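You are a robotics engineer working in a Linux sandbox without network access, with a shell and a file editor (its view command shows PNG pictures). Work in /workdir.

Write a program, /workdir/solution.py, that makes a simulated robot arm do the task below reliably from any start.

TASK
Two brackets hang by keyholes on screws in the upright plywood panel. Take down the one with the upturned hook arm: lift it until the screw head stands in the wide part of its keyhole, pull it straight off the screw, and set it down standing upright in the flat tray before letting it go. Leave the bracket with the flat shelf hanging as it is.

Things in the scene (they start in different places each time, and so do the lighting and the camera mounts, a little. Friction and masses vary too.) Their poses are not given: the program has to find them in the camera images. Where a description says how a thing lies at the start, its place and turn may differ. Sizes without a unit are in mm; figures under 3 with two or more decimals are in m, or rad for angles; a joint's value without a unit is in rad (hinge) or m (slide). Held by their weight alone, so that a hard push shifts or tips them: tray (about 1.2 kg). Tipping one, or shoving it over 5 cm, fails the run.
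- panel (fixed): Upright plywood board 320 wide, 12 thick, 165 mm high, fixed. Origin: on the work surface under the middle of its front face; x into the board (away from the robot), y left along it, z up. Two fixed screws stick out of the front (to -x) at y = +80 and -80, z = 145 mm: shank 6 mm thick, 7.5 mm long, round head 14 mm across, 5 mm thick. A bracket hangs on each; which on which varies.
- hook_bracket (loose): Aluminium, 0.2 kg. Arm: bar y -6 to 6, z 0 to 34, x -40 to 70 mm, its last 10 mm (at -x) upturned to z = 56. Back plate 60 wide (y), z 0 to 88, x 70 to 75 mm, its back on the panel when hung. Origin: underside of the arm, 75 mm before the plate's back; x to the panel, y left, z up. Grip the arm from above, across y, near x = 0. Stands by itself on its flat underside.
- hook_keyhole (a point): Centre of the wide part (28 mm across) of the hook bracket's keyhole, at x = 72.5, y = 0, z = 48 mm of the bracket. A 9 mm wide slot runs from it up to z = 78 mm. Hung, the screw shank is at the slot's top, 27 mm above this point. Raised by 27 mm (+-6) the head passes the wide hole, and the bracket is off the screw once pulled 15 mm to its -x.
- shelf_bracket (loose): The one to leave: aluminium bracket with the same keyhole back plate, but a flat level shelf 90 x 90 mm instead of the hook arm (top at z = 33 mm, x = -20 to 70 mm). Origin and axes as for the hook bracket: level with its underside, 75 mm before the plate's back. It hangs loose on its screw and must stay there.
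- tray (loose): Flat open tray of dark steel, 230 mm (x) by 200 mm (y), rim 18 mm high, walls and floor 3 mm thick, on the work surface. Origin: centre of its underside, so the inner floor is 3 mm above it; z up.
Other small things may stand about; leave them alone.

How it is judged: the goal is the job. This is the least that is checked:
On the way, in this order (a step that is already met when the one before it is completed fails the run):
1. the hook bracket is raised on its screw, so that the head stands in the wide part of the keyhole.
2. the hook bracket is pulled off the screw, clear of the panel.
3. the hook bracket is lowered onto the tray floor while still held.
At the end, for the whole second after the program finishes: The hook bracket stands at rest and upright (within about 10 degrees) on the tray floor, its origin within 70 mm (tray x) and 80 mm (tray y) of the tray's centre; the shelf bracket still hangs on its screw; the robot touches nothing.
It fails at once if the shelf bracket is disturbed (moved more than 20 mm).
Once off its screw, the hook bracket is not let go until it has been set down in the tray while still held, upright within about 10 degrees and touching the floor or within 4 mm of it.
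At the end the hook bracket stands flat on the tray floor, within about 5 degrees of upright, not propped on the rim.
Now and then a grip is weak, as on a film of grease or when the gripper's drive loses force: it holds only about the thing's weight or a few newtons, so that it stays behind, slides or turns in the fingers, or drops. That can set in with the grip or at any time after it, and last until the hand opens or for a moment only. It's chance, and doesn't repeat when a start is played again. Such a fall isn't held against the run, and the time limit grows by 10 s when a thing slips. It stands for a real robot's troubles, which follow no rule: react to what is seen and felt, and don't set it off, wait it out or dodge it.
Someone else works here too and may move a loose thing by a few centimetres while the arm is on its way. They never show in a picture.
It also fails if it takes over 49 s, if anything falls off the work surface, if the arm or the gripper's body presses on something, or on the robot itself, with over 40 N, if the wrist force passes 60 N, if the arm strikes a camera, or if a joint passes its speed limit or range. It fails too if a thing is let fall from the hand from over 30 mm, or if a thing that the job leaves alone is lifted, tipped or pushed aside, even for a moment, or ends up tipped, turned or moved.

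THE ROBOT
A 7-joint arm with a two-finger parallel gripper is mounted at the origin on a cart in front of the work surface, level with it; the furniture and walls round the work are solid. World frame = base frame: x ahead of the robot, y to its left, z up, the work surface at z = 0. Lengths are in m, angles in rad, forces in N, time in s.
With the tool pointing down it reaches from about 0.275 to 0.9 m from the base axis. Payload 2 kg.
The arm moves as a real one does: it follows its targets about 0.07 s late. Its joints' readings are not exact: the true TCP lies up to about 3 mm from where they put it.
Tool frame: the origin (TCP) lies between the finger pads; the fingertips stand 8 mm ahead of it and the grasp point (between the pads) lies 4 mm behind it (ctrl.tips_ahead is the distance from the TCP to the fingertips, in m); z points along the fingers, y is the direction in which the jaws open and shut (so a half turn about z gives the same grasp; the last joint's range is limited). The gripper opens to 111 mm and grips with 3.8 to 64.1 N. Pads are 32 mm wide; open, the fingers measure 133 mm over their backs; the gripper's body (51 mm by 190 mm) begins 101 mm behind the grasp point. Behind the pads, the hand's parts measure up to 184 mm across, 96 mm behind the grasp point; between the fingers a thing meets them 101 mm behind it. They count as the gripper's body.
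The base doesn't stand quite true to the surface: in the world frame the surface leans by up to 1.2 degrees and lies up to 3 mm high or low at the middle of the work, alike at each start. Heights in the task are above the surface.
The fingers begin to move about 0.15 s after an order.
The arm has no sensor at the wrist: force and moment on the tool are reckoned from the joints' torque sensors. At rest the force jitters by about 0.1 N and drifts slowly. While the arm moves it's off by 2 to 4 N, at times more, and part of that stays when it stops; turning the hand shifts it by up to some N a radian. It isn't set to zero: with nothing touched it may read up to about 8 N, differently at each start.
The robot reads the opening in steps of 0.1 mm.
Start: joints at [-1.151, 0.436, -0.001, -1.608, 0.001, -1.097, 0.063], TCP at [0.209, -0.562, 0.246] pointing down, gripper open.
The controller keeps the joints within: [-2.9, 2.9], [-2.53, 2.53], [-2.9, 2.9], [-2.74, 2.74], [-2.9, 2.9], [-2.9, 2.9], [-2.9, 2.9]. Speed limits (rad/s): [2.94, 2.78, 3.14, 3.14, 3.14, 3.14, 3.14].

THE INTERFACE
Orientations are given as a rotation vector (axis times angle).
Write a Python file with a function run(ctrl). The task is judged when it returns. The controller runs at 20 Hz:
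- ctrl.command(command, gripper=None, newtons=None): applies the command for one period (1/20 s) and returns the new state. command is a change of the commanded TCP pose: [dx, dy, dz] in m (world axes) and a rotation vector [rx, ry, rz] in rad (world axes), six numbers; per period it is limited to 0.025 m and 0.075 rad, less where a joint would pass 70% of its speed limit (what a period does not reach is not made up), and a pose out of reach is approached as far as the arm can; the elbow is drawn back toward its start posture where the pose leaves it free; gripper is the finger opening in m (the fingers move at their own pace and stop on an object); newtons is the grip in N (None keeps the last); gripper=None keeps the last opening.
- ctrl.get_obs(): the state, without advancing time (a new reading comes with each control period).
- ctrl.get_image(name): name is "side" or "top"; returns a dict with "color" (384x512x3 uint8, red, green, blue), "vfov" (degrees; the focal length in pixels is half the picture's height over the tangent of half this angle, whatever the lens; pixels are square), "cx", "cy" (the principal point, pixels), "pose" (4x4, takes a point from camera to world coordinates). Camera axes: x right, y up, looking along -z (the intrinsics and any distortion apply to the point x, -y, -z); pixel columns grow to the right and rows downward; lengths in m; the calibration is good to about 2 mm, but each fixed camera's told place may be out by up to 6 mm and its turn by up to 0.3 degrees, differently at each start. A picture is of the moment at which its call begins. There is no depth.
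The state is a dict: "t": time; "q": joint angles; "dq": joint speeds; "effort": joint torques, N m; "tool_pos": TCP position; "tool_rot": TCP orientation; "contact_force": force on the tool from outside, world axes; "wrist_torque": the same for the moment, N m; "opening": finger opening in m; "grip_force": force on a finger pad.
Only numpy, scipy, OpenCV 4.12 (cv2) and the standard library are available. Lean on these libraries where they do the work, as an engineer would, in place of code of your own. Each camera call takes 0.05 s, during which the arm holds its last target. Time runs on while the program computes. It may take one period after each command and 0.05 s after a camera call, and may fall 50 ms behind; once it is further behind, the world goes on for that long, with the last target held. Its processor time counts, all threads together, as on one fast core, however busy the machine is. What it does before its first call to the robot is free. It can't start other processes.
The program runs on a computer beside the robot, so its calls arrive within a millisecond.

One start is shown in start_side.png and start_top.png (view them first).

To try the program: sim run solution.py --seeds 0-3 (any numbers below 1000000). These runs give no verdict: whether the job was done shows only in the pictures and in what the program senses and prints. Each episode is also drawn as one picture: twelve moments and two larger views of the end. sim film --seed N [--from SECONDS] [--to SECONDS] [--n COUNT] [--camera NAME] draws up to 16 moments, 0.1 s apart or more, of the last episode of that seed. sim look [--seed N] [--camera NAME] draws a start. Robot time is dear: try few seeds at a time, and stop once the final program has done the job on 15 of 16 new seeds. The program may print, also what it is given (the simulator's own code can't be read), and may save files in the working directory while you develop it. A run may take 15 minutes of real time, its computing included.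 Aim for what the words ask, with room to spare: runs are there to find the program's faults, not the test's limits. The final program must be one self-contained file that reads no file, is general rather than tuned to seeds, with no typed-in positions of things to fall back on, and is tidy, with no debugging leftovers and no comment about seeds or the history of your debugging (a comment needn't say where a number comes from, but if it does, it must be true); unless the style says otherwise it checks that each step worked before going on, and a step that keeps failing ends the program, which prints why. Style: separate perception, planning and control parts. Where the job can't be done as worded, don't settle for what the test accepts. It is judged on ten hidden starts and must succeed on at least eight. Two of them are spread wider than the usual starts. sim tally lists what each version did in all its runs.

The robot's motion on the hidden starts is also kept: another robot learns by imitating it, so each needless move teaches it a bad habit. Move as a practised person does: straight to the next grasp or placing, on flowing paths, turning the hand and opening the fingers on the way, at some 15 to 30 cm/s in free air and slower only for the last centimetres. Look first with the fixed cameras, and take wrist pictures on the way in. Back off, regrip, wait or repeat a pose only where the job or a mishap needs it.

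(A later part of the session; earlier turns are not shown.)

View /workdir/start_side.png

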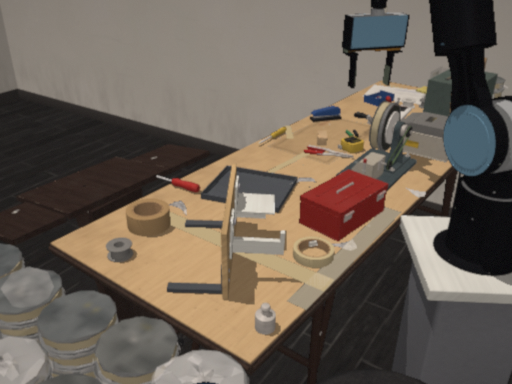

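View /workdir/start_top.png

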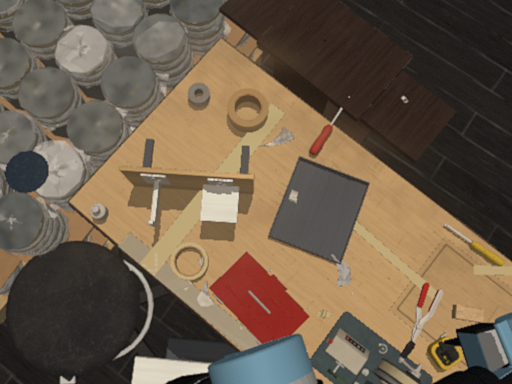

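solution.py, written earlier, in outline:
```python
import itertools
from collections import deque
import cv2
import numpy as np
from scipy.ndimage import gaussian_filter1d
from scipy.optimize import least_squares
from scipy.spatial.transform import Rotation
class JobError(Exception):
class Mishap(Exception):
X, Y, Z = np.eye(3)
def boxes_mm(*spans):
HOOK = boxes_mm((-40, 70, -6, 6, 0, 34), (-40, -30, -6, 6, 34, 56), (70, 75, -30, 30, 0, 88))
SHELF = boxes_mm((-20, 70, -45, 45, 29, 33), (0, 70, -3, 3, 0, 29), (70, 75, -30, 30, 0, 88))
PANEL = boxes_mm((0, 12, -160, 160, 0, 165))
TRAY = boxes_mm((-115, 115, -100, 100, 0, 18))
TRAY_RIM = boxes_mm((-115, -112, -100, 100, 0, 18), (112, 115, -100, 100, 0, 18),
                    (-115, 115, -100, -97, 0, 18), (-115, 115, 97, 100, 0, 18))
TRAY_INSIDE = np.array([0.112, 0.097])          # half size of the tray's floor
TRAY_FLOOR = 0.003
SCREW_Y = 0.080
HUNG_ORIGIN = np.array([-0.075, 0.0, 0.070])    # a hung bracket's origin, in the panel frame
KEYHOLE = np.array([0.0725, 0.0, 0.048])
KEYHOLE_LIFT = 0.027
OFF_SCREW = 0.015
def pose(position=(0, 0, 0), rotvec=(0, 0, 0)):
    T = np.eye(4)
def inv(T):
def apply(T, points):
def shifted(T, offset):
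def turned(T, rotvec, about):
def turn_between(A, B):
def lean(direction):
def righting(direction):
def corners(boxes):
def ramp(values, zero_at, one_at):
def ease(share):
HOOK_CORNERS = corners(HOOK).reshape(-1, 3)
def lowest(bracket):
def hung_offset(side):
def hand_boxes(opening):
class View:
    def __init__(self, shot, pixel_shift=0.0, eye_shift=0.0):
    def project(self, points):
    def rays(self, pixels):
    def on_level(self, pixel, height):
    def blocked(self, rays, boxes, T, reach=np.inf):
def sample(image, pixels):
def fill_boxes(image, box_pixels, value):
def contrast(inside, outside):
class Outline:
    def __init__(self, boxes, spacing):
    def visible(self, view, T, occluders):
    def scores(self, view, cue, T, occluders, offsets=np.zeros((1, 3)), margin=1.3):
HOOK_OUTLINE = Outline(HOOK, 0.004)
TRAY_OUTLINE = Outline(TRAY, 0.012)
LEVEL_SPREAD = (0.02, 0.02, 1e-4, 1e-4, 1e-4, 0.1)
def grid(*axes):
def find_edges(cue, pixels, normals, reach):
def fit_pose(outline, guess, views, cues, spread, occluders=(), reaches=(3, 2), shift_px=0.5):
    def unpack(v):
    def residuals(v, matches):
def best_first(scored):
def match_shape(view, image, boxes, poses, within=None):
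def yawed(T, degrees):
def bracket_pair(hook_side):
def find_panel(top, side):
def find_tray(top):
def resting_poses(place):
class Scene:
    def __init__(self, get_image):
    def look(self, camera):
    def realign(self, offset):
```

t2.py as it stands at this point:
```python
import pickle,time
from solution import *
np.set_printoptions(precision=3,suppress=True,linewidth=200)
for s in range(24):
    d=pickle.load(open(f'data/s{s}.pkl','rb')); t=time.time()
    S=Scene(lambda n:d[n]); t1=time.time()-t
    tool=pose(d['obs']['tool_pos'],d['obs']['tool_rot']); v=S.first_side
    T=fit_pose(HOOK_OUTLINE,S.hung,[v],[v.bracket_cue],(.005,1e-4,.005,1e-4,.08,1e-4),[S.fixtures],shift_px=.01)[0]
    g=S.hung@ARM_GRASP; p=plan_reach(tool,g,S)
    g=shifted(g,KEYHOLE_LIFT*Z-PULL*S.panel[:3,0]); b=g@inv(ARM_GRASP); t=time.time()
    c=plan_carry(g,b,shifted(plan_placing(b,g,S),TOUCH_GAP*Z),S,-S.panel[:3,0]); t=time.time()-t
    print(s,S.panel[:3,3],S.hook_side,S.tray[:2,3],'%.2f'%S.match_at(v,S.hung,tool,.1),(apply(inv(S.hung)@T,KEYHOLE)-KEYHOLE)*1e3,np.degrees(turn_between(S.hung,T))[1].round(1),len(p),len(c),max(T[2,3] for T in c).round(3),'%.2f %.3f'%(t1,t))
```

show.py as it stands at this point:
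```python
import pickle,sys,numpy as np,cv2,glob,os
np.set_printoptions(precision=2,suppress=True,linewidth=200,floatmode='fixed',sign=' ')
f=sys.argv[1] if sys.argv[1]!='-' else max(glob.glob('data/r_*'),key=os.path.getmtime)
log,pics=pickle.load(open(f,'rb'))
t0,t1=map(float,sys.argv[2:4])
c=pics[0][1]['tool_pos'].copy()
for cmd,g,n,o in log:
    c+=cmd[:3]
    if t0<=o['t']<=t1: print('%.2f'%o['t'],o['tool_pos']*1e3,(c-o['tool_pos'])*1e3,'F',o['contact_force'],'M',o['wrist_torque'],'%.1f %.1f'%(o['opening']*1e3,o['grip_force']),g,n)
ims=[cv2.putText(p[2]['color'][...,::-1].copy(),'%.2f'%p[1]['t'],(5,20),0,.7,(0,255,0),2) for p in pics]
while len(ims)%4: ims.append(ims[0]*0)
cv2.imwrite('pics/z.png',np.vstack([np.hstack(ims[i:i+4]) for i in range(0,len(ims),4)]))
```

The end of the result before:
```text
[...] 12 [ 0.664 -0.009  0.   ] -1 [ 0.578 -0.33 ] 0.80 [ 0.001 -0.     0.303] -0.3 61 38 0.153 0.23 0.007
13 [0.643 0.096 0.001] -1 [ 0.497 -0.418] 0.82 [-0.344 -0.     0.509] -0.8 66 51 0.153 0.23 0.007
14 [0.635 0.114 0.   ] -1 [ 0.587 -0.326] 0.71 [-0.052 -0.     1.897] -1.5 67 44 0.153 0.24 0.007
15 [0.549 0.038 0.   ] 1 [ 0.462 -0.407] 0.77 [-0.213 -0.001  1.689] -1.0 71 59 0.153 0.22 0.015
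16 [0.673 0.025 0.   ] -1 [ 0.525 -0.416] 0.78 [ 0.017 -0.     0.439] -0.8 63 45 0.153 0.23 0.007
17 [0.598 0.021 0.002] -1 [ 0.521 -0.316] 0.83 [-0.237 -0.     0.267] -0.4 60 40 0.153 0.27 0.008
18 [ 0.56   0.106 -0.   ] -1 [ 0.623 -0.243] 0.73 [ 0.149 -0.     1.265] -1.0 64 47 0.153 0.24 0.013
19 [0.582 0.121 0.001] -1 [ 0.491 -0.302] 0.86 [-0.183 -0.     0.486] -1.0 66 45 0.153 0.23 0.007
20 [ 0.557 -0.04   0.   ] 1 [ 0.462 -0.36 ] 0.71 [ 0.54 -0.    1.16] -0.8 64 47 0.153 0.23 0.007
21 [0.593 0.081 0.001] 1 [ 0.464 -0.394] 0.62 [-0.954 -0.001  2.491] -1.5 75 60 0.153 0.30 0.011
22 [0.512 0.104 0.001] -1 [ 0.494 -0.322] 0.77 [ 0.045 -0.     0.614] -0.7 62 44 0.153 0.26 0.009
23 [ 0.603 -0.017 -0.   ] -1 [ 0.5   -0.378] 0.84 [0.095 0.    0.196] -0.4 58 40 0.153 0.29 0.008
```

```bash
cd /workdir; cat > t3.py <<'E'
import pickle
from solution import *
exec(open('dbg.py').read())
rows=[]
for s in (9,7,5,8):
    d=pickle.load(open(f'data/s{s}.pkl','rb')); S=Scene(lambda n:d[n]); v=S.first_side
    x,y=v.project(apply(S.hung,KEYHOLE/2)).astype(int); b=(x-45,y-35,x+45,y+35)
    m=cv2.resize((v.bracket_cue[b[1]:b[3],b[0]:b[2],0]*255).astype(np.uint8),None,fx=6,fy=6,interpolation=0)
    rows.append(np.hstack([draw(v,[(HOOK,S.hung)],b,6),cv2.cvtColor(m,8)]))
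cv2.imwrite('pics/z.png',np.vstack(rows))
E
python3 t3.py; sim tally
```

View /workdir/pics/z.png

```text
version 1, cap.py: 24 runs, on seeds 0-23; peak wrist force 0 N, highest fall 0 mm, largest shift of a thing to be left alone 0 mm
version 2, exp.py: 1 runs, on seeds 8; peak wrist force 20 N, highest fall 0 mm, largest shift of a thing to be left alone 0 mm
The program as it stands hasn't run.
```

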